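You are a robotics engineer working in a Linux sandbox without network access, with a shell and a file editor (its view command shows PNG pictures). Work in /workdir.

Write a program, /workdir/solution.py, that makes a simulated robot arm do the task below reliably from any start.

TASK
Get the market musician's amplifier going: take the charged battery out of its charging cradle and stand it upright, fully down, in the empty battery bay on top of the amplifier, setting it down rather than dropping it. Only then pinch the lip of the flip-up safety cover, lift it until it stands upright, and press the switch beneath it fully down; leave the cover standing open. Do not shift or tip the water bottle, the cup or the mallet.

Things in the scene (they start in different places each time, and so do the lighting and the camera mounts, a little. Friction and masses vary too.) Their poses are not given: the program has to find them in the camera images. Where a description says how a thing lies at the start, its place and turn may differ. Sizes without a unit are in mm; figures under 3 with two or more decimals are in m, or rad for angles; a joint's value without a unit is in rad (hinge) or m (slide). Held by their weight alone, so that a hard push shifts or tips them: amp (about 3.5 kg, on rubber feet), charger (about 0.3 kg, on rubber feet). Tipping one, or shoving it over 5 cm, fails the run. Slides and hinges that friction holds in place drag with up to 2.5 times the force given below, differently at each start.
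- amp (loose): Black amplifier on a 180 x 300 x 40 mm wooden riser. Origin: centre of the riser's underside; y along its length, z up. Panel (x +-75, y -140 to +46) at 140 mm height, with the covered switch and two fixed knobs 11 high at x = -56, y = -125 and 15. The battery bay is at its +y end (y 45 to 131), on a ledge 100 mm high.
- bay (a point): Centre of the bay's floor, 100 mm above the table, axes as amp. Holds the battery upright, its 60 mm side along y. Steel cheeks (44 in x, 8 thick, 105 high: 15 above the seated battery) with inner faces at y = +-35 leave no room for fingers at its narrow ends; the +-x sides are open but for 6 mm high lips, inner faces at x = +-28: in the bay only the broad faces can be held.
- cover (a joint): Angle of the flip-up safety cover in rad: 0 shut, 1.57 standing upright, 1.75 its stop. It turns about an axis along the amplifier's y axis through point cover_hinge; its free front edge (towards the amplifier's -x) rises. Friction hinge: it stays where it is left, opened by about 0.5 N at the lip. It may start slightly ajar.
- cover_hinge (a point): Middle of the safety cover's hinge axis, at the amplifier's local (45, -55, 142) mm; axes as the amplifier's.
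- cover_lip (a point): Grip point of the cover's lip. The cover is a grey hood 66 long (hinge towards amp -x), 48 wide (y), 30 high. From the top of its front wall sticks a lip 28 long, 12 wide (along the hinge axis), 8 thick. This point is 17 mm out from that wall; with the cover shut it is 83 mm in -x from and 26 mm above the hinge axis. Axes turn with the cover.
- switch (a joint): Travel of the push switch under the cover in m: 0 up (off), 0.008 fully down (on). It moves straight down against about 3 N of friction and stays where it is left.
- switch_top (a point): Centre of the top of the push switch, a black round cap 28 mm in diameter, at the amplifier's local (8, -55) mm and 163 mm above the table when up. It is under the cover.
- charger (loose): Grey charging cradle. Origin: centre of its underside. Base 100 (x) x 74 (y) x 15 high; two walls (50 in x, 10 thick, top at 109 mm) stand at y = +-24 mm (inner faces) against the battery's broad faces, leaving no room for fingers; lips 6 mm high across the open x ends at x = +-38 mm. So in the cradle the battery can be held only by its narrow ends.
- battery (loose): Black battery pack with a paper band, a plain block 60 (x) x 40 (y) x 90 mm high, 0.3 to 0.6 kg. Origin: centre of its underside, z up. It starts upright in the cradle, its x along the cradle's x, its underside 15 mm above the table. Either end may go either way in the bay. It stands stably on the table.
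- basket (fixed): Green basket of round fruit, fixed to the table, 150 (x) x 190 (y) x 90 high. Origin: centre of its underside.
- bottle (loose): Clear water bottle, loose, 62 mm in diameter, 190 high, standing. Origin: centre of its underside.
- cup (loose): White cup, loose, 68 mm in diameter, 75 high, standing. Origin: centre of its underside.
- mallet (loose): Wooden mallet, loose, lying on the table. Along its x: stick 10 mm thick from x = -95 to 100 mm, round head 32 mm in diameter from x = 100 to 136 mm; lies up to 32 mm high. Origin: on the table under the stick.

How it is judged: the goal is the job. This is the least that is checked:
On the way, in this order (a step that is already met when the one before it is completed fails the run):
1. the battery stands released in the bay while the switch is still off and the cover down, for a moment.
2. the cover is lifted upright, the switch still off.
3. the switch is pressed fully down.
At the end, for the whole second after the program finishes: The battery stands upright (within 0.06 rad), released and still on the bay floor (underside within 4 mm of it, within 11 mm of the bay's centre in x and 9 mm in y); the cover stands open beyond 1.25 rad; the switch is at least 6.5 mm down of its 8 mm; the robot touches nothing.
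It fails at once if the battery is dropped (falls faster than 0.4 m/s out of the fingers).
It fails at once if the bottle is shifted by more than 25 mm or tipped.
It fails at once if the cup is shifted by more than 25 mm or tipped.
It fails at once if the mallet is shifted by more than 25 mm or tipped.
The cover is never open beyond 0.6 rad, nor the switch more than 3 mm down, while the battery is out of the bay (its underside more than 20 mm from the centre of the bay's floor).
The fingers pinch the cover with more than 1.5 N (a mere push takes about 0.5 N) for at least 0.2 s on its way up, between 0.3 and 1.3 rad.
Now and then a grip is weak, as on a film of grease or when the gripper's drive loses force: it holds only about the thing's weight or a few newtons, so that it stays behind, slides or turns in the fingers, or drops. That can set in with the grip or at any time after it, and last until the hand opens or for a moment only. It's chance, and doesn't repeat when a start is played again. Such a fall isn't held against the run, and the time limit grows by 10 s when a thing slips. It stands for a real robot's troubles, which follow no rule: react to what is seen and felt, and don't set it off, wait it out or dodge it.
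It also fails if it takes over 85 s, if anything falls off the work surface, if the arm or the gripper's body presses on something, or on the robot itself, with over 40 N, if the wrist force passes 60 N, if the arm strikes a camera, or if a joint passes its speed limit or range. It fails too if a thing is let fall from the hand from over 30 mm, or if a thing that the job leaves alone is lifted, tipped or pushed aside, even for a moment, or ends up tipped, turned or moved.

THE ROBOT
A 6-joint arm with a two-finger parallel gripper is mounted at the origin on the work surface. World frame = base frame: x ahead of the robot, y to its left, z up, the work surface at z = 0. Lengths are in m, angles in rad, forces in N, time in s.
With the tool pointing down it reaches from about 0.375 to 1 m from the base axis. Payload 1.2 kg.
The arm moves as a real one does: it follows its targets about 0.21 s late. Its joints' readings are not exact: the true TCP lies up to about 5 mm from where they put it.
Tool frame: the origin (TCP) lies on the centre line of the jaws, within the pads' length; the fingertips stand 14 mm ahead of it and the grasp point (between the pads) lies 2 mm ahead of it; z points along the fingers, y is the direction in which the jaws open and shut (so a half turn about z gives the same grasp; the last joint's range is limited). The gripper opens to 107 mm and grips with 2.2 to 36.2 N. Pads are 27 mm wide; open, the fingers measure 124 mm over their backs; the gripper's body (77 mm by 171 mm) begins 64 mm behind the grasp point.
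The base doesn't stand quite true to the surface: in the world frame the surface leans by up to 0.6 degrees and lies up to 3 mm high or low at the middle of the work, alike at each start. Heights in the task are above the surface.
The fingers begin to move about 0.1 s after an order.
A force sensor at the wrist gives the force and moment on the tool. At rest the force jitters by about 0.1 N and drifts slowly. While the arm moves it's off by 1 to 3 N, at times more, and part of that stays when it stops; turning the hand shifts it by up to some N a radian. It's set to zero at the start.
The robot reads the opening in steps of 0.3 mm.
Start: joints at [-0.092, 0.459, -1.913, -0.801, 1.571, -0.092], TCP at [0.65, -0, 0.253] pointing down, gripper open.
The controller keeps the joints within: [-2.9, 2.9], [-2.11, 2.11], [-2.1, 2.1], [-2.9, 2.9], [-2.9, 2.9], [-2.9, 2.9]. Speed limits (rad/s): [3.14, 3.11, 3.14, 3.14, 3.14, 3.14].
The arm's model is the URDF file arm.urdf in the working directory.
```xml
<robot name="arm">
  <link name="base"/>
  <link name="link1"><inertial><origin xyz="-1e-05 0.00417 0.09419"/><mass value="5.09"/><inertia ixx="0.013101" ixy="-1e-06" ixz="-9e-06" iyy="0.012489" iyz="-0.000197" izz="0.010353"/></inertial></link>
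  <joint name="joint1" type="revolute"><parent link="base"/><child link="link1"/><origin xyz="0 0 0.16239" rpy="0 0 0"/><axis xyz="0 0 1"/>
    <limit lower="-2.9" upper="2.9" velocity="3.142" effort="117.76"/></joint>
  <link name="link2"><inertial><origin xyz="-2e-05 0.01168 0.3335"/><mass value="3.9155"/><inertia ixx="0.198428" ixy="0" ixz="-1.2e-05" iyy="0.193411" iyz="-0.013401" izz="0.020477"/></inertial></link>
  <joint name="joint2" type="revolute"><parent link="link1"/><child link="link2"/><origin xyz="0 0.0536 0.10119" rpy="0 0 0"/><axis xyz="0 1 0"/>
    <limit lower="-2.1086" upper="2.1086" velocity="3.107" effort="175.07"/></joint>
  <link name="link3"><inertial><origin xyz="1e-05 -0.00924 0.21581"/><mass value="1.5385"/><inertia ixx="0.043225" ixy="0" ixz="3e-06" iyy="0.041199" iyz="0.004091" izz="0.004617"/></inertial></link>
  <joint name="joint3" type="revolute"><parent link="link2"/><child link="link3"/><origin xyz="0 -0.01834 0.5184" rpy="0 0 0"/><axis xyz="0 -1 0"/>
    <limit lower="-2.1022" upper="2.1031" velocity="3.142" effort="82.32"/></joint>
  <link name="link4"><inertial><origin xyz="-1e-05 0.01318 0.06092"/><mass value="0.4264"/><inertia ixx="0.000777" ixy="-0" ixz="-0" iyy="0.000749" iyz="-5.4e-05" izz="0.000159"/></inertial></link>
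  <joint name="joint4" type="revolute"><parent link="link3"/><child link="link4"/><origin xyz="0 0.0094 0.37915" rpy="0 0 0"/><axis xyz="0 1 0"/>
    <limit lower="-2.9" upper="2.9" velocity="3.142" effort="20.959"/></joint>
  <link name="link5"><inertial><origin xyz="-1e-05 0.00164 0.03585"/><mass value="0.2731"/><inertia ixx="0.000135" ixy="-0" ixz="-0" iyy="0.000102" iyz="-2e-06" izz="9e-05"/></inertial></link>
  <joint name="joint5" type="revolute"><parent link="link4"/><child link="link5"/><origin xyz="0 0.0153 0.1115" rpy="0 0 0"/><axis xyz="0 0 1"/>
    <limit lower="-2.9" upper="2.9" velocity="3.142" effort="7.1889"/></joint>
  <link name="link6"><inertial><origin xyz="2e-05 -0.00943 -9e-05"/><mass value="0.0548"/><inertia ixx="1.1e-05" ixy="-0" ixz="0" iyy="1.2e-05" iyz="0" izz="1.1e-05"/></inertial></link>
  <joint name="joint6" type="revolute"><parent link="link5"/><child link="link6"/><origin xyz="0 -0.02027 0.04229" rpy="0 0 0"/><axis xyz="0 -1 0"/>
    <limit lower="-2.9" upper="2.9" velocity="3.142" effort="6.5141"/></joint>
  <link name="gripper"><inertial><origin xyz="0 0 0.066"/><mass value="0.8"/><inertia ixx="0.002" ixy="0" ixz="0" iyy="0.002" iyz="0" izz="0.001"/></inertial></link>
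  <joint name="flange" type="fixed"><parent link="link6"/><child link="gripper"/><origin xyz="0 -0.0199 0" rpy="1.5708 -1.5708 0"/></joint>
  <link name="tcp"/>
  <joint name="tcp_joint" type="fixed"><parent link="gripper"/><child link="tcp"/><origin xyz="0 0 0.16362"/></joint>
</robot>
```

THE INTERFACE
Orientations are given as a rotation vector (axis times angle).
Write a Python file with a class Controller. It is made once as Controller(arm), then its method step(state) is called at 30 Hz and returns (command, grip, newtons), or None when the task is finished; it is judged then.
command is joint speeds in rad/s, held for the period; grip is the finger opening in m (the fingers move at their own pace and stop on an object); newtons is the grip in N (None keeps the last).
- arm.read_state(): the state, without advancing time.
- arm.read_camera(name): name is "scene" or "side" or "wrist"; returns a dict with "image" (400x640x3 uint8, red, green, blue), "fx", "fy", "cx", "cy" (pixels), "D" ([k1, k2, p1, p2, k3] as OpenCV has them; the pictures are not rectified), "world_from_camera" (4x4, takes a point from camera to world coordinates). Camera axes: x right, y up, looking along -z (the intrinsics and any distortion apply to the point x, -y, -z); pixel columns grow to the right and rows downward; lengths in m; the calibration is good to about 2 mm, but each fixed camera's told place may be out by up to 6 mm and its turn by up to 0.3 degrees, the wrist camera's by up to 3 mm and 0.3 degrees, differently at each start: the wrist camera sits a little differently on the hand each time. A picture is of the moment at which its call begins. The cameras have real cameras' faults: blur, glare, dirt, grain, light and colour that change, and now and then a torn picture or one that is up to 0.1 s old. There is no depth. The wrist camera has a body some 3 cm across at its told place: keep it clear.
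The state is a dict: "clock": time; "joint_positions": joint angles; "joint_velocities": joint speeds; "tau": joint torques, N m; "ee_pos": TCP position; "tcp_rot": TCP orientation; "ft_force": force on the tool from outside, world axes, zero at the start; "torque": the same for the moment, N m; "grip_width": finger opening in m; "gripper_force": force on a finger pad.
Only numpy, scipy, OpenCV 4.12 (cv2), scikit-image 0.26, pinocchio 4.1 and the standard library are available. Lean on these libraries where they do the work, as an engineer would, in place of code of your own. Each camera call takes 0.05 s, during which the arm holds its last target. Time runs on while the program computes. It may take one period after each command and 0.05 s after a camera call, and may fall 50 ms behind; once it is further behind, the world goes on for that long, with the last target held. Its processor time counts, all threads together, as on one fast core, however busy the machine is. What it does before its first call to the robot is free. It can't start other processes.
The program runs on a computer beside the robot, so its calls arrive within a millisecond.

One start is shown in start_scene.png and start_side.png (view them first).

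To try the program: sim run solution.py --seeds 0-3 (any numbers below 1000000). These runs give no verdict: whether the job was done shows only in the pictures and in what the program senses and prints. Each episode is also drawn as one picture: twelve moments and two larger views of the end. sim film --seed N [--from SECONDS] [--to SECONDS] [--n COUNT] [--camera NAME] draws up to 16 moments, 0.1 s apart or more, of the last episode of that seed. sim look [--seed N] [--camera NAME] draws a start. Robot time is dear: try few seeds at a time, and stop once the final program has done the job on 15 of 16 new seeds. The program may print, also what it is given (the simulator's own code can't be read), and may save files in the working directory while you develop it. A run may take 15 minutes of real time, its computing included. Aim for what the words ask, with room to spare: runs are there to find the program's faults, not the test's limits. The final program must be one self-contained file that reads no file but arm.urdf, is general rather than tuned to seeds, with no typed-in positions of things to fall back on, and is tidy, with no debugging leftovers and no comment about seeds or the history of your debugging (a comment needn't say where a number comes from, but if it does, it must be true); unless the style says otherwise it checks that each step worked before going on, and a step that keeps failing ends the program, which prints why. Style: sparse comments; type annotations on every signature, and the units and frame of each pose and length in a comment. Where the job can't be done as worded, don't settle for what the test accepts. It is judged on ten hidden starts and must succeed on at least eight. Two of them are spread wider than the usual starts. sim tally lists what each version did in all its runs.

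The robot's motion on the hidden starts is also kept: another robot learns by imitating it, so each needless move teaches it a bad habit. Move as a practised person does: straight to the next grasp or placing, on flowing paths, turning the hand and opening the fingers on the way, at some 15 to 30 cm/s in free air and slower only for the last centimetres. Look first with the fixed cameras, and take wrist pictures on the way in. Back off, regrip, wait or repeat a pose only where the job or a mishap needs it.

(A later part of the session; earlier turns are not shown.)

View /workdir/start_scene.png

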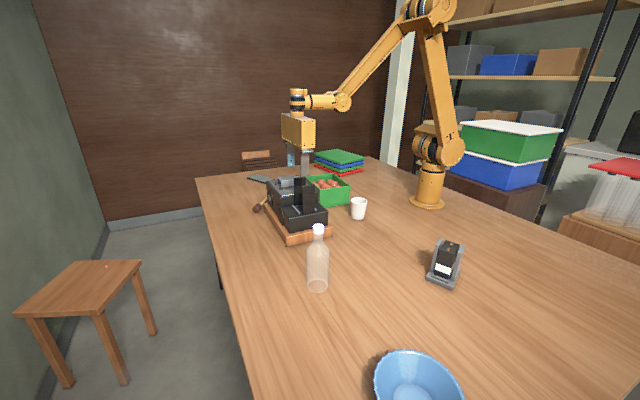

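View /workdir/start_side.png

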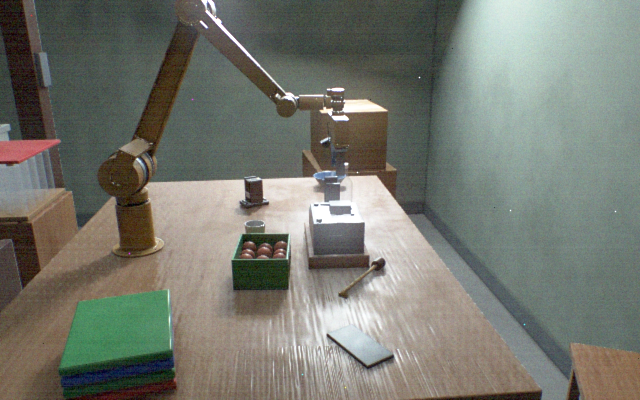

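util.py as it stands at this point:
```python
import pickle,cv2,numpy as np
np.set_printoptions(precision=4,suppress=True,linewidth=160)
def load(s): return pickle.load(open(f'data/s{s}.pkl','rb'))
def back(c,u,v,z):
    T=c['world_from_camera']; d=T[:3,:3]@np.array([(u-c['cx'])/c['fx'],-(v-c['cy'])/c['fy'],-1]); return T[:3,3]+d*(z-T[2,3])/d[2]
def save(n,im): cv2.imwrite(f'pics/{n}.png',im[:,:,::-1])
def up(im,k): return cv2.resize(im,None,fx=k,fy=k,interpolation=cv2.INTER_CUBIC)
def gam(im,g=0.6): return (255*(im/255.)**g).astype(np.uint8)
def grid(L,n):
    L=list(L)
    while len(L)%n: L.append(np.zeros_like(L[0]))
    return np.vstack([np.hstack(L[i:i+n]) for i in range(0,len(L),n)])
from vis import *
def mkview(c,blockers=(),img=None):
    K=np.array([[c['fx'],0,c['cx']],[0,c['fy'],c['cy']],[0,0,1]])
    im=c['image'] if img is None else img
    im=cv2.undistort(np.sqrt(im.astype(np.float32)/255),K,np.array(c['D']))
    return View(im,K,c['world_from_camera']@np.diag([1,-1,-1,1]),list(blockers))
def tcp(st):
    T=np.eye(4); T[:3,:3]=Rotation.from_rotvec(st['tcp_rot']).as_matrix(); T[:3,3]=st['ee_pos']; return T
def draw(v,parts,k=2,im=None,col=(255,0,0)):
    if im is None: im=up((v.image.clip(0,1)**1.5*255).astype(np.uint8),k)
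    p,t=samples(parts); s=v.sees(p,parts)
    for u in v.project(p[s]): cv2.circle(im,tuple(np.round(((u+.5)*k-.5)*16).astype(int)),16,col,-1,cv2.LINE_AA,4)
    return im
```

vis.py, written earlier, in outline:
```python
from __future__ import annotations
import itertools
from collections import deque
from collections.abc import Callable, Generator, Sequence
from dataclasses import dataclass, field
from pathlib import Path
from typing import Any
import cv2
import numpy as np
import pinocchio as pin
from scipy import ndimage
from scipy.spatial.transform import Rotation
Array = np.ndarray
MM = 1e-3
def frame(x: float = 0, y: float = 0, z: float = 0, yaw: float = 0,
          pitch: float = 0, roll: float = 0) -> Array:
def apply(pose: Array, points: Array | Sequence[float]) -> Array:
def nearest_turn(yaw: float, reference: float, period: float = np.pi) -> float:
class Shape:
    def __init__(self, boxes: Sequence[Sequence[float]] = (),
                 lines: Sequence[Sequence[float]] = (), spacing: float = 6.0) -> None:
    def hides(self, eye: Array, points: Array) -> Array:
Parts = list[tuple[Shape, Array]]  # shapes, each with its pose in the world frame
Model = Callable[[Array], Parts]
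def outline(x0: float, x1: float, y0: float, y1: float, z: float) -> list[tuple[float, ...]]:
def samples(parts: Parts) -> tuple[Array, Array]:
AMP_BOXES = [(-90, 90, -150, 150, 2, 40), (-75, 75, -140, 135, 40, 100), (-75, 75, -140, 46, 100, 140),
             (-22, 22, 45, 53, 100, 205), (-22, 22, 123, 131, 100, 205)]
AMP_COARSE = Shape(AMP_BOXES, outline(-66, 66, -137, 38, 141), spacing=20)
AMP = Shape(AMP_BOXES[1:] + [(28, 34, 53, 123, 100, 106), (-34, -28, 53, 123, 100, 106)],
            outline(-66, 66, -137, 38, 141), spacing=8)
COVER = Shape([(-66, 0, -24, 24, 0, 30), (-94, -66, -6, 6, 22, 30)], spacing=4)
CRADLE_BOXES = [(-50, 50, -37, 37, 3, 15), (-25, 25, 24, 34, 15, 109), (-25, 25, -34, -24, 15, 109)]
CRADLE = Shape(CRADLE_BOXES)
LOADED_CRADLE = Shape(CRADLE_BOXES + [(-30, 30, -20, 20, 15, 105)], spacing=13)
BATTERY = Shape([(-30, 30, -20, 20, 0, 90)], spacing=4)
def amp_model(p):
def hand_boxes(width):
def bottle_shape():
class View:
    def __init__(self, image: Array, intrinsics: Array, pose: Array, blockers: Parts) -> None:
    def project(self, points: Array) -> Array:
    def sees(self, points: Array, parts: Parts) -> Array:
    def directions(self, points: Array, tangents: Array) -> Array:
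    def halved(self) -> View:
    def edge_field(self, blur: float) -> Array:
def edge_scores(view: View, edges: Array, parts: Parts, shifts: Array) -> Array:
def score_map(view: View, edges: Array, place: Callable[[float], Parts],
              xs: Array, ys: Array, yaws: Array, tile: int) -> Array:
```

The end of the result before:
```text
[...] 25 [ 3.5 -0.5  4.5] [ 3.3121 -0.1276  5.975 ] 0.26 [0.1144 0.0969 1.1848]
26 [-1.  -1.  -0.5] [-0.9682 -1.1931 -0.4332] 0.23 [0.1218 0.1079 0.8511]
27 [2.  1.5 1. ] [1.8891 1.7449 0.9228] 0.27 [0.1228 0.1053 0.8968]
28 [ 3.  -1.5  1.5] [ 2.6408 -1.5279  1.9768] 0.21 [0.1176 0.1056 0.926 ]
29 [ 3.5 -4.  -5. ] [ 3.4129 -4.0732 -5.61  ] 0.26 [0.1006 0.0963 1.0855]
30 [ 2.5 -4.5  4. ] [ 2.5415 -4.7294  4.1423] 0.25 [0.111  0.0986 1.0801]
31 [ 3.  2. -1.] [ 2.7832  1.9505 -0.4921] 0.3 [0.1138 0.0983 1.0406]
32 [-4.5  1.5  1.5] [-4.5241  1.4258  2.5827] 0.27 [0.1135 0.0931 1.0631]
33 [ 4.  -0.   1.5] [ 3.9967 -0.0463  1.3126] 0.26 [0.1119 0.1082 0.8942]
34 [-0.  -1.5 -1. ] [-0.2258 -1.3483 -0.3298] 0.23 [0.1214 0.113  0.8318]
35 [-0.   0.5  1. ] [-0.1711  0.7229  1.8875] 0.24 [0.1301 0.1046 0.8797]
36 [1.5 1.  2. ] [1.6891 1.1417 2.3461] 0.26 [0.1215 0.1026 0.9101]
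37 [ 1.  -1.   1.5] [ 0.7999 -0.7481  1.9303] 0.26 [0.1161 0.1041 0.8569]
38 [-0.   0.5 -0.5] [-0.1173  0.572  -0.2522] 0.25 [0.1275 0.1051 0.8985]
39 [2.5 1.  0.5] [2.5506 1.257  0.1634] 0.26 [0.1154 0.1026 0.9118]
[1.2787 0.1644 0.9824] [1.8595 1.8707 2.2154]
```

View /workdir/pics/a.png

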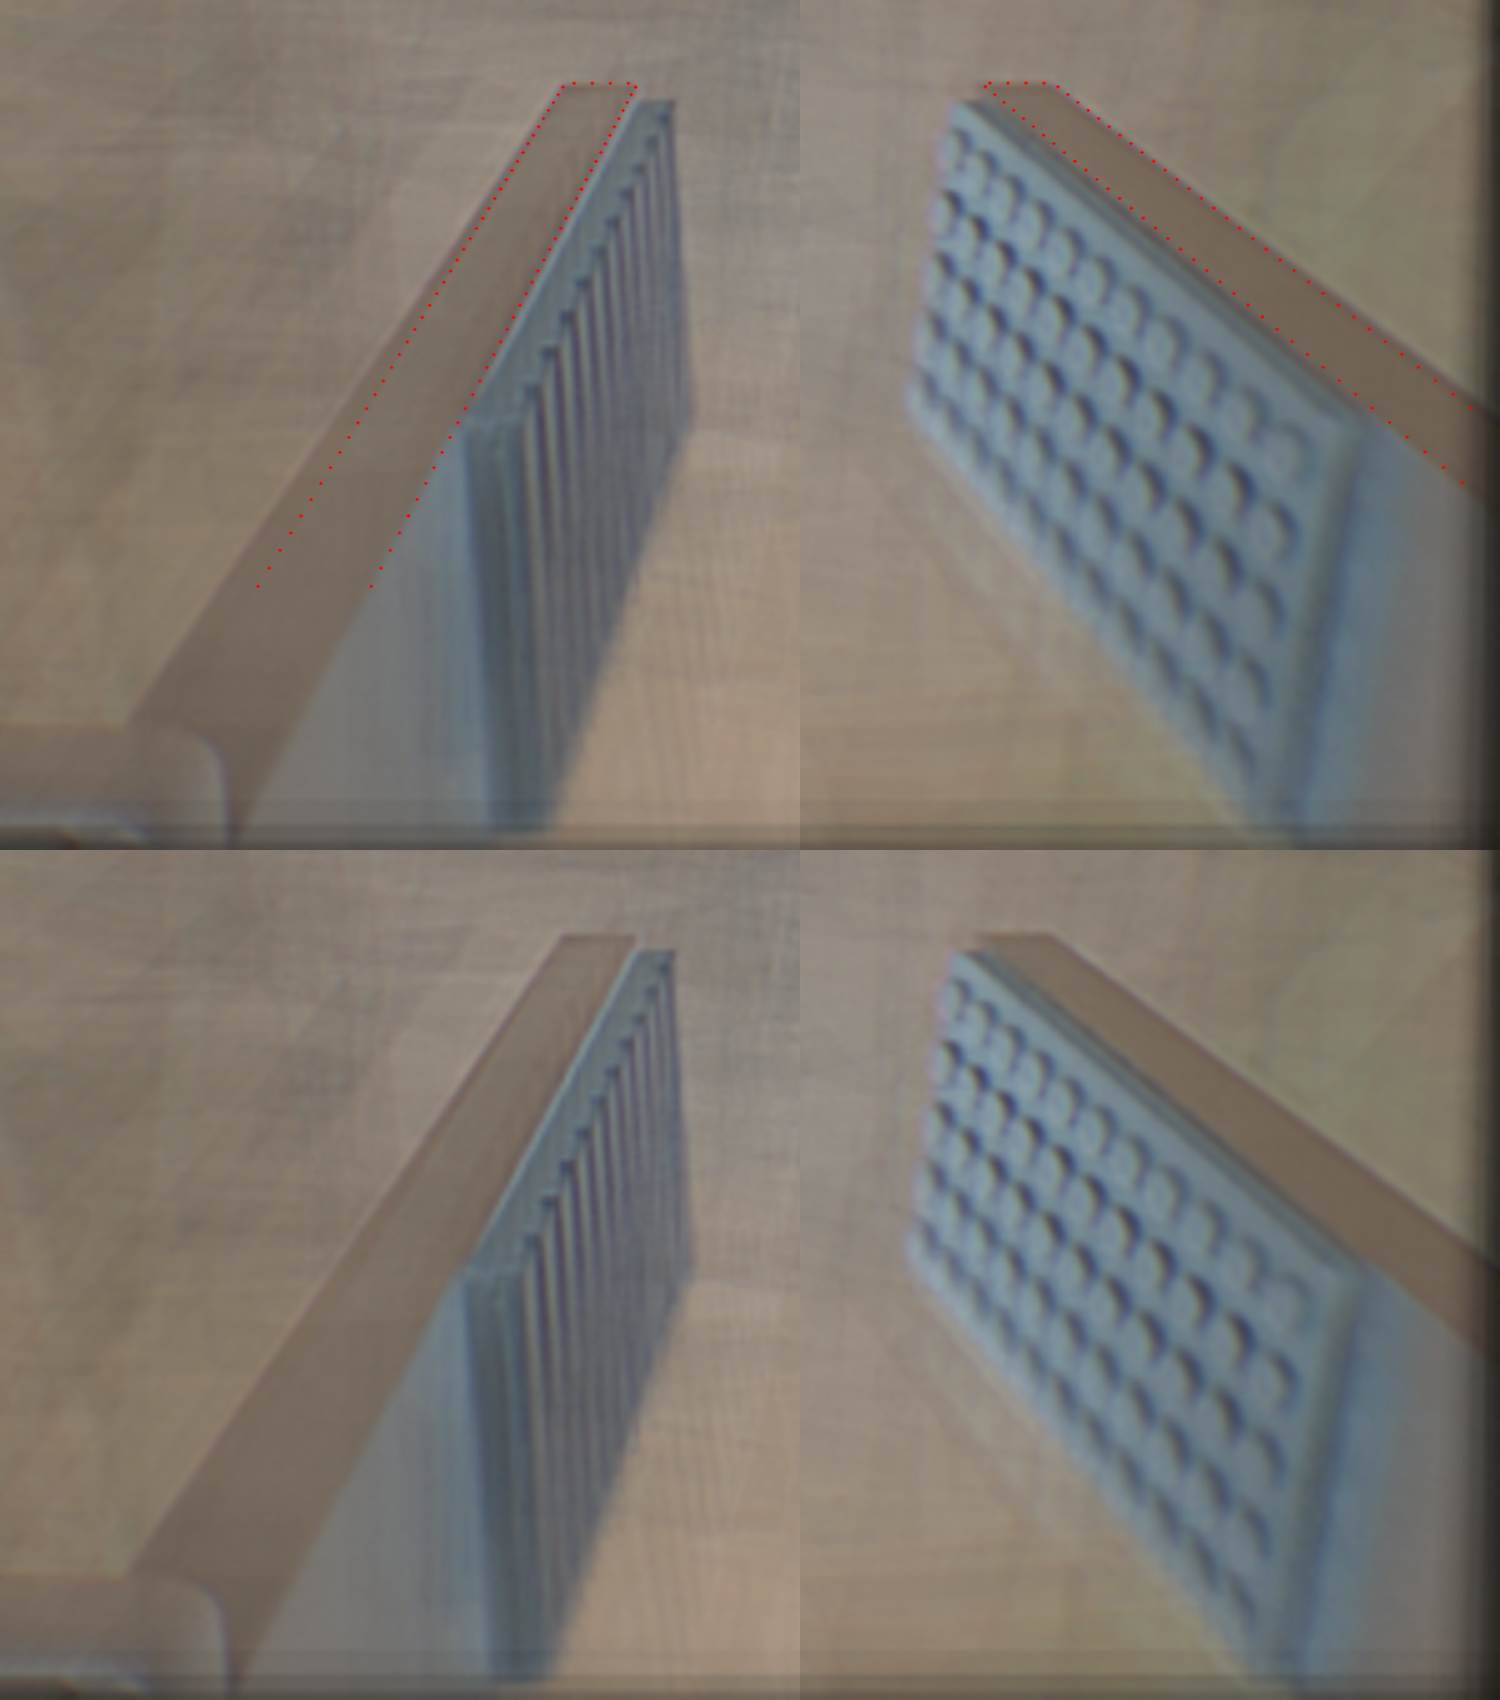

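```bash
cd /workdir; cat > t6.py <<'E'
from util import *
from scipy.optimize import least_squares
d=load(39); T=tcp(d['state']); W=mkview(d['wrist']); Ti=np.linalg.inv(T)
def ray(px,py,ax,val):
    u=((px+500 if px<800 else px+1700)+.5)/5-.5; v=(py+300+.5)/5-.5
    e=apply(Ti,W.eye)*1e3-[1.0,0.1,.5]; r=Ti[:3,:3]@W.pose[:3,:3]@np.linalg.solve(W.intrinsics,[u,v,1]); return (e+r*(val-e[ax])/r[ax]+[1,.1,.5]).round(1)
for p in [(563,935),(636,935),(130,1570),(240,1680),(980,935),(1055,935),(1490,1265),(1490,1350),(640,950),(465,1275),(1365,1275)]: print(p,ray(*p,0,11.5))
for p in [(675,950),(692,1265),(548,1680),(955,952),(908,1250),(1250,1680)]: print(p,ray(*p,1,-53.4 if p[0]<800 else 53.2))
for p in [(640,950),(465,1275),(492,1682),(1365,1275),(1303,1685)]: print(p,ray(*p,1,-56.6 if p[0]<800 else 56.4))
E
python t6.py
```

```text
(563, 935) [ 12.5 -61.3  11. ]
(636, 935) [ 12.5 -56.   11. ]
(130, 1570) [ 12.5 -63.2 -60.4]
(240, 1680) [ 12.5 -56.1 -67.2]
(980, 935) [12.5 55.1 11. ]
(1055, 935) [12.5 60.5 11. ]
(1490, 1265) [ 12.5  61.1 -35.4]
(1490, 1350) [ 12.5  55.7 -43.6]
(640, 950) [ 12.5 -55.2   8.2]
(465, 1275) [ 12.5 -55.6 -36.4]
(1365, 1275) [ 12.5  53.9 -36.4]
(675, 950) [ 11.3 -53.3  11.1]
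(692, 1265) [-14.  -53.3  11.1]
(548, 1680) [-13.6 -53.3 -34.9]
(955, 952) [11.3 53.3 10.7]
(908, 1250) [-13.3  53.3  11.9]
(1250, 1680) [-14.2  53.3 -34.3]
(640, 950) [ 10.1 -56.5  14.2]
(465, 1275) [ 10.8 -56.5 -33.4]
(492, 1682) [-13.9 -56.5 -34.7]
(1365, 1275) [ 10.4  56.5 -32.8]
(1303, 1685) [-14.7  56.5 -34. ]
```

```bash
cd /workdir; sed -i 's/\*1e3-\[1.0,0.1,.5\]/*1e3/; s/+\[1,.1,.5\]/+[1.3,0,.7]/; s/-53.4 if p\[0\]<800 else 53.2/-53.3 if p[0]<800 else 53.3/; s/-56.6 if p\[0\]<800 else 56.4/-56.6 if p[0]<800 else 56.6/' t6.py; python t6.py
cat > t7.py <<'E'
from util import *
import vis
A=pickle.load(open('amp.pkl','rb'))
names='bx by0 by1 uy1 px py0 py1 lx0 lx1 ly0 ly1 hx0 hx1 hy hz cx'.split()
D0=np.array([75,-140,135,46,66,-137,38,28,34,53,123,-66,0,24,30,22.])
def lin(shape_fn,D):
    return shape_fn(D)
def build(D):
    bx,by0,by1,uy1,px,py0,py1,lx0,lx1,ly0,ly1,hx0,hx1,hy,hz,cx=D
    a=([(-bx,bx,by0,by1,40,100),(-bx,bx,by0,uy1,100,140),(-cx,cx,45,53,100,205),(-cx,cx,123,131,100,205),(lx0,lx1,ly0,ly1,100,106),(-lx1,-lx0,ly0,ly1,100,106)],outline(-px,px,py0,py1,140.5))
    c=([(hx0,hx1,-hy,hy,0,hz),(-94,hx0,-6,6,22,30)],)
    return Shape(*a,spacing=8.03),Shape(*c,spacing=4.03)
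V={}
for s in range(40):
    d=load(s); V[s]=mkview(d['wrist'],[(hand_boxes(.1066),tcp(d['state']))])
D=D0.copy()
for it in range(5):
    base=build(D); pert=[build(D+1e-3*e) for e in np.eye(len(D))]
    H=np.eye(len(D))*.5; g=(D0-D)*.5; sup=[]
    for s in range(40):
        def md(p,sh=base):
            pose=frame(*p[:4],*p[5:7]); return [(sh[0],pose),(sh[1],pose@frame(.045,-.055,.142,0,p[4]))]
        v=V[s]; g0=A[s].copy(); g0[5:]=0; pr=np.array([.01,.01,.006,.05,.1,.005,.005])
        f=fit([v],md,g0,pr,(8,4,3)); A[s]=p=f.params; sup.append(f.support)
        P,T=samples(md(p)); seen=v.sees(P,md(p)); px=v.project(P[seen]); al=v.directions(P[seen],T[seen]); n=al[:,::-1]*(-1,1)
        Jp=np.array([((v.project(samples(md(p+1e-5*e))[0][seen])-px)*n).sum(1)/1e-5 for e in np.eye(7)]).T
        Jd=np.array([((v.project(samples(md(p,q))[0][seen])-px)*n).sum(1)/1e-3 for q in pert]).T
        o,st=edge_offsets(v,px,al,4); l=st*np.exp(-.5*(o/1.8)**2); w=l/(l.sum(1,keepdims=True)+.25)/4; W=w.sum(1); r=(w*o).sum(1)
        Hp=Jp.T@(Jp*W[:,None])+np.diag(1/pr**2); C=Jd.T@(Jp*W[:,None]); K=C@np.linalg.inv(Hp)
        H+=Jd.T@(Jd*W[:,None])-K@C.T; g+=Jd.T@r-K@(Jp.T@r)
    D=D+np.linalg.solve(H,g); print(dict(zip(names,D.round(1).tolist())),np.mean(sup),np.mean(list(A.values()),0))
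E
OMP_NUM_THREADS=1 python t7.py
```

```text
(563, 935) [ 12.8 -61.9  14.2]
(636, 935) [ 12.8 -56.6  14.2]
(130, 1570) [ 12.8 -63.9 -58.4]
(240, 1680) [ 12.8 -56.7 -65.2]
(980, 935) [12.8 56.4 14.2]
(1055, 935) [12.8 61.8 14.2]
(1490, 1265) [ 12.8  62.4 -33. ]
(1490, 1350) [ 12.8  56.9 -41.3]
(640, 950) [ 12.8 -55.7  11.4]
(465, 1275) [ 12.8 -56.1 -34. ]
(1365, 1275) [ 12.8  55.1 -34. ]
(675, 950) [ 12.6 -53.3  11.8]
(692, 1265) [-12.7 -53.3  11.8]
(548, 1680) [-12.3 -53.3 -34.2]
(955, 952) [12.6 53.3 11.4]
(908, 1250) [-12.   53.3  12.6]
(1250, 1680) [-12.9  53.3 -33.6]
(640, 950) [ 11.2 -56.6  15.4]
(465, 1275) [ 11.9 -56.6 -32.4]
(492, 1682) [-12.9 -56.6 -33.7]
(1365, 1275) [ 11.6  56.6 -31.9]
(1303, 1685) [-13.5  56.6 -33.2]
{'bx': 74.5, 'by0': -139.2, 'by1': 134.2, 'uy1': 45.5, 'px': 65.3, 'py0': -136.0, 'py1': 37.4, 'lx0': 28.1, 'lx1': 33.8, 'ly0': 52.9, 'ly1': 123.1, 'hx0': -66.2, 'hx1': -0.7, 'hy': 23.7, 'hz': 29.7, 'cx': 21.8} 0.3191913421958118 [ 0.605   0.0102 -0.003  -0.0736  0.1013  0.0012 -0.0006]
{'bx': 74.3, 'by0': -138.8, 'by1': 133.9, 'uy1': 45.2, 'px': 65.1, 'py0': -135.6, 'py1': 37.2, 'lx0': 28.1, 'lx1': 33.7, 'ly0': 52.8, 'ly1': 123.0, 'hx0': -66.3, 'hx1': -1.1, 'hy': 23.6, 'hz': 29.5, 'cx': 21.7} 0.3462570922400082 [ 0.6056  0.0101 -0.0018 -0.0715  0.1057  0.0019 -0.0013]
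{'bx': 74.2, 'by0': -138.7, 'by1': 133.7, 'uy1': 45.0, 'px': 65.0, 'py0': -135.5, 'py1': 37.1, 'lx0': 28.1, 'lx1': 33.7, 'ly0': 52.8, 'ly1': 122.9, 'hx0': -66.3, 'hx1': -1.4, 'hy': 23.5, 'hz': 29.5, 'cx': 21.7} 0.3517559652539938 [ 0.6058  0.0101 -0.0014 -0.0707  0.1109  0.002  -0.0012]
{'bx': 74.2, 'by0': -138.7, 'by1': 133.6, 'uy1': 44.9, 'px': 65.0, 'py0': -135.5, 'py1': 37.1, 'lx0': 28.1, 'lx1': 33.7, 'ly0': 52.8, 'ly1': 122.8, 'hx0': -66.3, 'hx1': -1.6, 'hy': 23.5, 'hz': 29.4, 'cx': 21.6} 0.35095652021007456 [ 0.6059  0.0102 -0.0013 -0.0704  0.1159  0.002  -0.0011]
{'bx': 74.2, 'by0': -138.7, 'by1': 133.5, 'uy1': 44.9, 'px': 65.0, 'py0': -135.5, 'py1': 37.0, 'lx0': 28.1, 'lx1': 33.7, 'ly0': 52.8, 'ly1': 122.8, 'hx0': -66.4, 'hx1': -1.7, 'hy': 23.5, 'hz': 29.4, 'cx': 21.7} 0.350688829446577 [ 0.6059  0.0102 -0.0012 -0.0703  0.1199  0.0021 -0.0009]
```

```bash
cd /workdir; cat > models.txt <<'E'

def turned(profile: Sequence[tuple[float, float]], rings: Sequence[tuple[float, float, float]]) -> Shape:
    """A round thing seen from its +x: side profile (radius, z) and rings (radius, z, arc); mm, rad."""
    lines = [(0, side * r0, z0, 0, side * r1, z1)
             for side in (1, -1) for (r0, z0), (r1, z1) in itertools.pairwise(profile)]
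    for radius, z, arc in rings:
        angles = np.linspace(-arc / 2, arc / 2, round(radius * arc / 9) + 1)
        lines += [a + b for a, b in itertools.pairwise((radius * np.cos(t), radius * np.sin(t), z) for t in angles)]
    return Shape(lines=lines, spacing=9)


def finger_edges(width: float) -> Shape:
    """Edges of the fingers and pads that the wrist camera sees, in the tool frame; width in m."""
    pad, inner, back = width / MM / 2 + np.array([0, 3.3, 8.6])
    lines = np.array([(12.7, inner, 14, 12.7, back, 14), (12.7, back, 14, 12.7, back + 1.7, -50),
                      (12.7, inner, 12, 12.7, inner, -50), (12.6, pad, 11.7, -12.6, pad, 11.7),
                      (-12.6, pad, 11.7, -12.6, pad, -33), (12, inner, -33, -12.6, inner, -33.5)])
    return Shape(lines=np.vstack([lines, lines * (1, -1, 1, 1, -1, 1)]), spacing=2)


def hand_bulk(width: float) -> Shape:
    """Boxes round the fingers and the gripper's body, in the tool frame; width in m."""
    pad = width / MM / 2
    return Shape([(-15, 15, side * (pad - 1.5), side * (pad + 12), -70, 16) for side in (1, -1)]
                 + [(-40, 15, -90, 90, -150, -58)], spacing=np.inf)


# Shapes in each thing's own frame, in mm. The cover's origin is the middle of its hinge.
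AMP_BOXES = [(-74.3, 74.3, -139, 134, 40, 100), (-74.3, 74.3, -139, 45.2, 100, 140),
             (-22, 22, 45, 53, 100, 205), (-22, 22, 123, 131, 100, 205)]
AMP_PLATE = outline(-65, 65, -135.5, 37.1, 140.5)
AMP = Shape(AMP_BOXES + [(28, 33.8, 53, 123, 100, 106), (-33.8, -28, 53, 123, 100, 106)], AMP_PLATE, spacing=8)
AMP_FROM_AFAR = Shape(AMP_BOXES + [(-90, 90, -150, 150, 2, 40)], AMP_PLATE, spacing=24)
COVER = Shape([(-66, -2, -23.7, 23.7, 0, 29.7), (-94, -66, -5.8, 5.8, 22, 29.7)], spacing=4)
CRADLE_BOXES = [(-50, 50, -37, 37, 3, 15), (-25, 25, 24, 34, 15, 109), (-25, 25, -34, -24, 15, 109)]
CRADLE = Shape(CRADLE_BOXES)
LOADED_CRADLE = Shape(CRADLE_BOXES + [(-30, 30, -20, 20, 15, 105)], spacing=7)
LOADED_CRADLE_FROM_AFAR = Shape(CRADLE_BOXES + [(-30, 30, -20, 20, 15, 105)], spacing=16)
BATTERY = Shape([(-29.7, 29.7, -19.7, 19.7, 0, 90)], spacing=4)
BOTTLE = turned([(31, 0), (31, 118), (13, 148), (13, 174), (15, 174), (15, 190)],
                [(31, 1, 2 * np.pi), (15, 190, 2 * np.pi), (15, 175, np.pi)])
CUP = turned([(27, 0), (34, 75)], [(27, 0, np.pi), (34, 75, 2 * np.pi)])
MALLET = Shape([(100, 136, -14, 14, 2, 30)], [(-95, y, z, 100, y, z) for y, z in ((-4, 14), (4, 14))], spacing=12)

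BAY = frame(0, 0.088, 0.100)  # centre of the bay's floor in the amp's frame, m
HINGE = frame(0.045, -0.055, 0.142)  # in the amp's frame, m
SWITCH = np.array([0.008, -0.055, 0.163])  # top of the raised switch in the amp's frame, m


def amp_model(params: Array) -> Parts:
    """params: x, y, z (world frame, m), yaw, pitch, roll and the cover's angle (rad)."""
    pose = frame(*params[:6])
    return [(AMP, pose), (COVER, pose @ HINGE @ frame(pitch=params[6]))]


def cradle_model(params: Array) -> Parts:
    """params: x, y, z (world frame, m), yaw; then the battery's x, y (cradle frame, m) and yaw."""
    pose = frame(*params[:4])
    return [(CRADLE, pose), (BATTERY, pose @ frame(*params[4:6], 0.015, params[6]))]


def battery_model(params: Array) -> Parts:
    """params: x, y, z of the underside (world frame, m), yaw."""
    return [(BATTERY, frame(*params))]

E
cat > survey.txt <<'E'


def search_near(view: View, model: Model, guess: Array, span: float, turn: float) -> Array:
    """The best level shift (within span, m) and turn (within turn, rad) of a model's first guess."""
    small = view.halved().halved()
    steps, yaws = np.arange(-span, span + MM, 0.003), guess[3] + np.arange(-turn, turn + MM, 0.06)
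    scores = score_map(small, small.edge_field(0.9), lambda yaw: model(np.r_[guess[:3], yaw, guess[4:]]),
                       steps, steps, yaws, len(steps))
    k, i, j = np.unravel_index(scores.argmax(), scores.shape)
    return np.r_[guess[:2] + steps[[i, j]], guess[2], yaws[k], guess[4:]]


def silhouette(view: View, parts: Parts) -> Array:
    mask = np.zeros(view.image.shape[:2], np.uint8)
    return cv2.fillConvexPoly(mask, cv2.convexHull(view.project(samples(parts)[0]).round().astype(np.int32)), 1)


def box_distance(points: Array, pose: Array, half_sizes: tuple[float, float]) -> Array:
    """Level distance (m) from world points (x, y) to a rectangle centred on the pose."""
    local = (points - pose[:2, 3]) @ pose[:2, :2]
    return np.linalg.norm((np.abs(local) - half_sizes).clip(0), axis=-1)


class Survey:
    """The table as the fixed cameras show it. Places are in the world frame, in m and rad."""

    def __init__(self, views: list[View]) -> None:
        self.views = views
        self.xs, self.ys = np.arange(0.27, 0.87, 0.005), np.arange(-0.6, 0.6, 0.005)
        self.grid = np.stack(np.meshgrid(self.xs, self.ys, indexing="ij"), -1)
        self.edges = [view.edge_field(0.7) for view in views]
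        self.amp = self.find_amp()
        for view in views:
            view.blockers = [(AMP_FROM_AFAR, frame(*self.amp))]
        self.vacant = box_distance(self.grid, frame(*self.amp), (0.09, 0.15)) > 0.025
        self.bottle, self.cup = self.find_round(BOTTLE), self.find_round(CUP)
        self.cradles = self.find_cradles()

    def find_amp(self) -> Array:
        xs, ys, yaws = self.xs[24::2], self.ys[50:-50:2], np.arange(-1.2, 1.25, 0.12)
        scores = [score_map(view, view.edge_field(1.5), lambda yaw: [(AMP_FROM_AFAR, frame(yaw=yaw))],
                            xs, ys, yaws, 35) for view in self.views]
        total = sum(ndimage.maximum_filter(score, (1, 3, 3)) + score for score in scores)
        k, i, j = np.unravel_index(total.argmax(), total.shape)
        return fit(self.views, lambda p: [(AMP, frame(*p))], np.array([xs[i], ys[j], 0, yaws[k]]),
                   (0.02, 0.02, 0.003, 0.1), (4, 3)).params

    def merge(self, scores: list[Array]) -> Array:
        """Join the two cameras' score maps, allowing for the errors in their told places."""
        loose = [0.7 * ndimage.maximum_filter(score, (1, 7, 5)) for score in scores]
        return np.maximum(np.hypot(scores[0], loose[1]), np.hypot(loose[0], scores[1])) * self.vacant

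    def find_round(self, shape: Shape) -> Array:
        """Find a round thing and fade its edges, so that it isn't taken for something else."""
        def facing(view: View, place: Array) -> float:
            return np.arctan2(*(view.eye[:2] - place)[::-1])

        scores = np.zeros((len(self.views), 1, *self.vacant.shape), np.float32)
        for i, j in itertools.product(range(0, len(self.xs), 30), range(0, len(self.ys), 30)):
            xs, ys = self.xs[i:i + 30], self.ys[j:j + 30]
            for view, edges, score in zip(self.views, self.edges, scores):
                score[:, i:i + 30, j:j + 30] = score_map(view, edges, lambda yaw: [(shape, frame(yaw=yaw))],
                                                         xs, ys, [facing(view, (xs.mean(), ys.mean()))], 30)
        place = self.grid.reshape(-1, 2)[self.merge(list(scores)).argmax()]
        for view, edges in zip(self.views, self.edges):
            mask = silhouette(view, [(shape, frame(*place, 0, facing(view, place)))])
            edges[cv2.dilate(mask, np.ones((7, 7))) > 0] *= 0.4
        return place

    def find_cradles(self) -> list[Array]:
        """Likely places (x, y, yaw) of the loaded cradle, the best first."""
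        yaws = np.arange(-6, 6) * np.pi / 12
        total = self.merge([score_map(view, edges, lambda yaw: [(LOADED_CRADLE_FROM_AFAR, frame(yaw=yaw))],
                                      self.xs, self.ys, yaws, 40) for view, edges in zip(self.views, self.edges)])
        rated = []
        for _ in range(10):
            k, i, j = np.unravel_index(total.argmax(), total.shape)
            total[:, np.linalg.norm(self.grid - self.grid[i, j], axis=2) < 0.03] = 0
            ratings = [self.rate_cradle(view, edges, np.r_[self.grid[i, j], yaws[k]])
                       for view, edges in zip(self.views, self.edges)]
            rated.append((sum(rating for rating, _ in ratings), max(ratings, key=lambda pair: pair[0])[1]))
        self.rated = rated = sorted(rated, key=lambda pair: -pair[0])
        places = []
        for _, place in rated:
            if all(np.linalg.norm(place[:2] - other[:2]) > 0.08 for other in places):
                places.append(place)
        return places

    def rate_cradle(self, view: View, edges: Array, guess: Array) -> tuple[float, Array]:
        """Refine a guess and rate it by its edges and by how much less red it is than the table."""
        def model(params: Array) -> Parts:
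            return [(LOADED_CRADLE, frame(*params[:2], 0, params[2]))]

        place = fit([view], model, guess, (0.015, 0.015, 0.2), (4, 2)).params
        parts = model(place)
        mask, free = silhouette(view, parts), silhouette(view, view.blockers) == 0
        red = view.image[..., 0]
        inside, around = red[(mask > 0) & free], red[(cv2.dilate(mask, np.ones((9, 9))) > mask) & free]
        if min(inside.size, around.size) < 20:
            return 0.0, place
        darker = np.log((np.median(around) + 0.01) / (np.median(inside) + 0.01)).clip(-0.15, 0.15)
        rating = edge_scores(view, edges, parts, np.zeros((1, 3)))[0] + 3 * darker - 0.9
        return rating * np.sqrt(inside.size / mask.sum()), place

    def find_mallet(self) -> Array:
        """The pose of the middle of the mallet."""
        xs, ys, yaws = self.xs[::2], self.ys[::2], np.arange(48) * np.pi / 24
        scores = [score_map(view, edges, lambda yaw: [(MALLET, frame(yaw=yaw))], xs, ys, yaws, 60)
                  for view, edges in zip(self.views, self.edges)]
        total = np.hypot(*scores) * self.vacant[::2, ::2]
        k, i, j = np.unravel_index(total.argmax(), total.shape)
        return frame(xs[i], ys[j], 0, yaws[k]) @ frame(0.02)

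    def clutter(self) -> Array:
        """For each place, how unlike bare table its surroundings look in the clearer picture."""
        points = np.dstack([self.grid, np.zeros(self.vacant.shape)])
        disc = cv2.getStructuringElement(cv2.MORPH_ELLIPSE, (25, 25))
        maps = []
        for view in self.views:
            picture = cv2.remap(view.image, view.project(points).astype(np.float32), None, cv2.INTER_LINEAR)
            picture = cv2.GaussianBlur(picture, (0, 0), 0.8)
            table = cv2.medianBlur((255 * picture).astype(np.uint8), 61) / 255
            odd = np.log((picture + 0.02) / (table + 0.02))
            odd = np.abs(odd.mean(2)) + 4 * odd.std(2)
            maps.append(cv2.dilate(cv2.blur(odd, (3, 3)), disc))
        return np.min(maps, axis=0)

    def free_spot(self, cradle: Array) -> Array:
        """A place (x, y) near the cradle and on the way to the bay with room to turn the hand."""
        def distance(place: Array) -> Array:
            return np.linalg.norm(self.grid - place[:2], axis=2)

        amp, reach = frame(*self.amp), distance(np.zeros(2))
        room = np.min([box_distance(self.grid, amp, (0.09, 0.15)) - 0.11, distance(self.bottle) - 0.17,
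                       distance(self.cup) - 0.13, distance(cradle) - 0.12, reach - 0.42, 0.8 - reach], axis=0)
        way = distance(cradle) + 0.5 * distance((amp @ BAY)[:2, 3])
        cost = way + 0.8 * self.clutter() - 20 * room.clip(None, 0) - room.clip(0, 0.02)
        return self.grid.reshape(-1, 2)[cost.argmin()]
E
python - <<'E'
s=open('vis.py').read()
a=s.index('#MODELS'); b=s.index('#END')+4
s=s[:a]+open('models.txt').read()+s[b:]+open('survey.txt').read()
open('vis.py','w').write(s)
E
cat > t8.py <<'E'
from util import *
import time
from multiprocessing import Pool
def go(s):
    d=load(s); t0=time.process_time()
    V=[mkview(d[n],img=d[n]['image']/2+d['more'][0][n]['image']/2) for n in('scene','side')]
    S=Survey(V); t1=time.process_time(); sp=S.free_spot(S.cradles[0]); m=S.find_mallet(); t2=time.process_time()
    c=S.cradles[0]; sec=[r for r,p in S.rated if np.linalg.norm(p[:2]-c[:2])>.08]
    v=V[0] if c[1]>0 else V[1]
    ring=Shape(lines=[(55*np.cos(a),55*np.sin(a),0,55*np.cos(a+.3),55*np.sin(a+.3),0) for a in np.arange(0,6.28,.3)])
    im=draw(v,[(LOADED_CRADLE_FROM_AFAR,frame(*c[:2],0,c[2]))],1,col=(0,0,255)); im=draw(v,[(ring,frame(*sp))],1,im); im=draw(v,[(MALLET,m@frame(-.02))],1,im,(0,255,0))
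    im=(im[170:370,260:540] if c[1]>0 else im[170:370,170:450]).copy(); cv2.putText(im,str(s),(5,195),0,.7,(255,255,0),2)
    return f'{s} amp {S.amp.round(2)} cr {c.round(3)} {S.rated[0][0]:.2f} {sec[0]:.2f} spot {sp} d {np.linalg.norm(sp-c[:2]):.3f} t {t1-t0:.1f} {t2-t1:.1f}',im
R=Pool(4).map(go,range(40)); print('\n'.join(r[0] for r in R)); save('a',grid([r[1] for r in R],7))
E
OMP_NUM_THREADS=1 python t8.py
```

View /workdir/pics/a.png

```text
0 amp [ 0.66  0.12  0.   -0.1 ] cr [ 0.601 -0.39  -0.415] 1.90 -0.28 spot [ 0.51  -0.275] d 0.147 t 2.3 0.5
1 amp [ 0.58  0.02 -0.    0.24] cr [ 0.484  0.42  -0.011] 2.05 -0.77 spot [0.51 0.29] d 0.133 t 2.0 0.5
2 amp [ 0.67  0.07 -0.   -0.25] cr [ 0.457 -0.324 -0.335] 1.36 -0.25 spot [ 0.36  -0.235] d 0.132 t 2.1 0.5
3 amp [ 0.62 -0.12 -0.   -0.01] cr [ 0.538 -0.428 -0.174] 0.74 -0.52 spot [ 0.395 -0.35 ] d 0.163 t 2.3 0.4
4 amp [ 0.67 -0.07  0.   -0.26] cr [ 0.613 -0.344 -0.14 ] 0.85 -0.00 spot [ 0.41  -0.255] d 0.221 t 1.9 0.5
5 amp [ 0.58  0.08  0.   -0.14] cr [ 0.405  0.401 -0.484] 1.35 -0.23 spot [0.525 0.38 ] d 0.122 t 2.1 0.4
6 amp [ 0.62 -0.06  0.   -0.08] cr [ 0.647  0.298 -0.01 ] 0.87 -0.43 spot [0.47 0.22] d 0.193 t 2.3 0.5
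7 amp [ 0.67  0.01 -0.   -0.17] cr [ 0.43  -0.374 -0.118] 1.32 -0.04 spot [ 0.32  -0.315] d 0.125 t 2.1 0.5
8 amp [ 0.53  0.15 -0.    0.17] cr [0.515 0.386 0.222] 1.16 -0.40 spot [0.395 0.45 ] d 0.136 t 2.3 0.5
9 amp [ 0.67  0.05 -0.   -0.26] cr [ 0.414  0.279 -0.671] 1.76 -0.32 spot [0.455 0.14 ] d 0.145 t 2.3 0.6
10 amp [ 0.65  0.02  0.   -0.21] cr [ 0.4   -0.381 -0.075] 0.94 -0.58 spot [ 0.33 -0.28] d 0.123 t 1.9 0.5
11 amp [ 0.56 -0.04  0.   -0.28] cr [ 0.368  0.415 -0.483] 1.71 0.25 spot [0.415 0.28 ] d 0.143 t 2.1 0.4
12 amp [ 0.59 -0.03 -0.   -0.24] cr [ 0.416 -0.291 -0.437] 1.05 -0.39 spot [ 0.57 -0.33] d 0.159 t 2.1 0.5
13 amp [ 0.68  0.07  0.   -0.14] cr [ 0.57  -0.346 -0.831] 1.31 -0.54 spot [ 0.45  -0.275] d 0.140 t 2.1 0.6
14 amp [ 0.66  0.   -0.    0.21] cr [0.456 0.384 0.009] 2.13 -0.77 spot [0.57 0.3 ] d 0.142 t 2.1 0.5
15 amp [ 0.64  0.13 -0.   -0.28] cr [ 0.418  0.261 -0.433] 1.75 0.29 spot [0.495 0.355] d 0.122 t 2.3 0.5
16 amp [ 0.55  0.05 -0.   -0.09] cr [ 0.574 -0.243 -0.721] 0.41 -0.40 spot [ 0.735 -0.13 ] d 0.196 t 2.0 0.5
17 amp [ 0.64  0.04 -0.    0.08] cr [ 0.5   -0.408 -0.314] 1.81 -0.86 spot [ 0.395 -0.315] d 0.140 t 2.2 0.5
18 amp [ 0.57  0.09  0.   -0.27] cr [ 0.563  0.437 -0.185] 0.81 -0.42 spot [0.435 0.475] d 0.133 t 2.2 0.5
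19 amp [ 0.65 -0.07  0.   -0.26] cr [0.509 0.349 0.256] 1.92 -0.32 spot [0.595 0.24 ] d 0.139 t 2.1 0.5
20 amp [ 0.56  0.06 -0.    0.01] cr [0.524 0.369 0.248] 1.22 -0.27 spot [0.4  0.43] d 0.138 t 2.0 0.5
21 amp [ 0.61  0.04 -0.   -0.24] cr [ 0.466  0.307 -0.739] 1.77 -0.30 spot [0.585 0.335] d 0.122 t 2.3 0.5
22 amp [0.65 0.02 0.   0.1 ] cr [ 0.459  0.292 -0.015] 1.83 -0.13 spot [0.605 0.3  ] d 0.147 t 2.2 0.4
23 amp [ 0.63 -0.08 -0.   -0.24] cr [ 0.431 -0.431 -0.42 ] 1.08 -0.29 spot [ 0.34  -0.325] d 0.139 t 2.2 0.5
24 amp [ 0.58 -0.09 -0.    0.01] cr [ 0.556 -0.408 -0.632] 0.75 -0.15 spot [ 0.385 -0.31 ] d 0.197 t 2.1 0.5
25 amp [ 0.65 -0.07  0.   -0.07] cr [ 0.48  -0.453  0.517] 1.11 0.10 spot [ 0.615 -0.45 ] d 0.135 t 2.1 0.5
26 amp [ 0.6  -0.08 -0.    0.12] cr [ 0.549  0.348 -0.533] 1.39 -0.63 spot [0.61 0.21] d 0.150 t 2.1 0.5
27 amp [ 0.61 -0.   -0.   -0.11] cr [ 0.41  -0.414 -0.517] 0.87 -0.36 spot [ 0.54 -0.37] d 0.137 t 2.1 0.5
28 amp [ 0.57  0.09 -0.   -0.28] cr [ 0.595 -0.323  0.889] 1.33 -0.02 spot [ 0.46 -0.3 ] d 0.137 t 1.9 0.4
29 amp [ 0.66  0.08  0.   -0.15] cr [ 0.443 -0.469 -0.043] 1.38 -0.24 spot [ 0.34 -0.36] d 0.150 t 2.3 0.6
30 amp [0.54 0.03 0.   0.06] cr [ 0.45   0.276 -0.754] 1.07 -0.25 spot [0.58 0.3 ] d 0.132 t 1.9 0.4
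31 amp [ 0.59 -0.1  -0.    0.06] cr [ 0.42  -0.327  0.003] 0.96 -0.19 spot [ 0.305 -0.29 ] d 0.121 t 1.9 0.4
32 amp [ 0.57  0.02  0.01 -0.09] cr [0.505 0.494 0.237] 1.17 0.13 spot [0.47 0.31] d 0.188 t 2.2 0.6
33 amp [ 0.62 -0.14  0.    0.13] cr [ 0.533  0.415 -0.237] 2.30 -0.46 spot [0.53 0.24] d 0.175 t 2.0 0.4
34 amp [ 0.6  -0.01  0.    0.09] cr [0.409 0.356 0.736] 0.86 -0.05 spot [0.53 0.34] d 0.122 t 2.0 0.4
35 amp [ 0.54 -0.12 -0.    0.25] cr [0.492 0.375 0.46 ] 1.19 -0.29 spot [0.555 0.24 ] d 0.149 t 2.1 0.5
36 amp [ 0.57  0.01  0.   -0.06] cr [ 0.57  -0.254  0.447] 0.94 -0.26 spot [ 0.735 -0.21 ] d 0.171 t 2.1 0.5
37 amp [ 0.64  0.08 -0.    0.11] cr [ 0.427 -0.359 -0.251] 1.05 -0.53 spot [ 0.55 -0.3 ] d 0.137 t 2.0 0.4
38 amp [0.54 0.05 0.01 0.09] cr [0.531 0.399 0.377] 1.02 0.54 spot [0.395 0.425] d 0.139 t 1.6 0.4
39 amp [ 0.59  0.1  -0.   -0.1 ] cr [ 0.609  0.36  -0.192] 1.01 -0.11 spot [0.485 0.39 ] d 0.128 t 2.0 0.6
```

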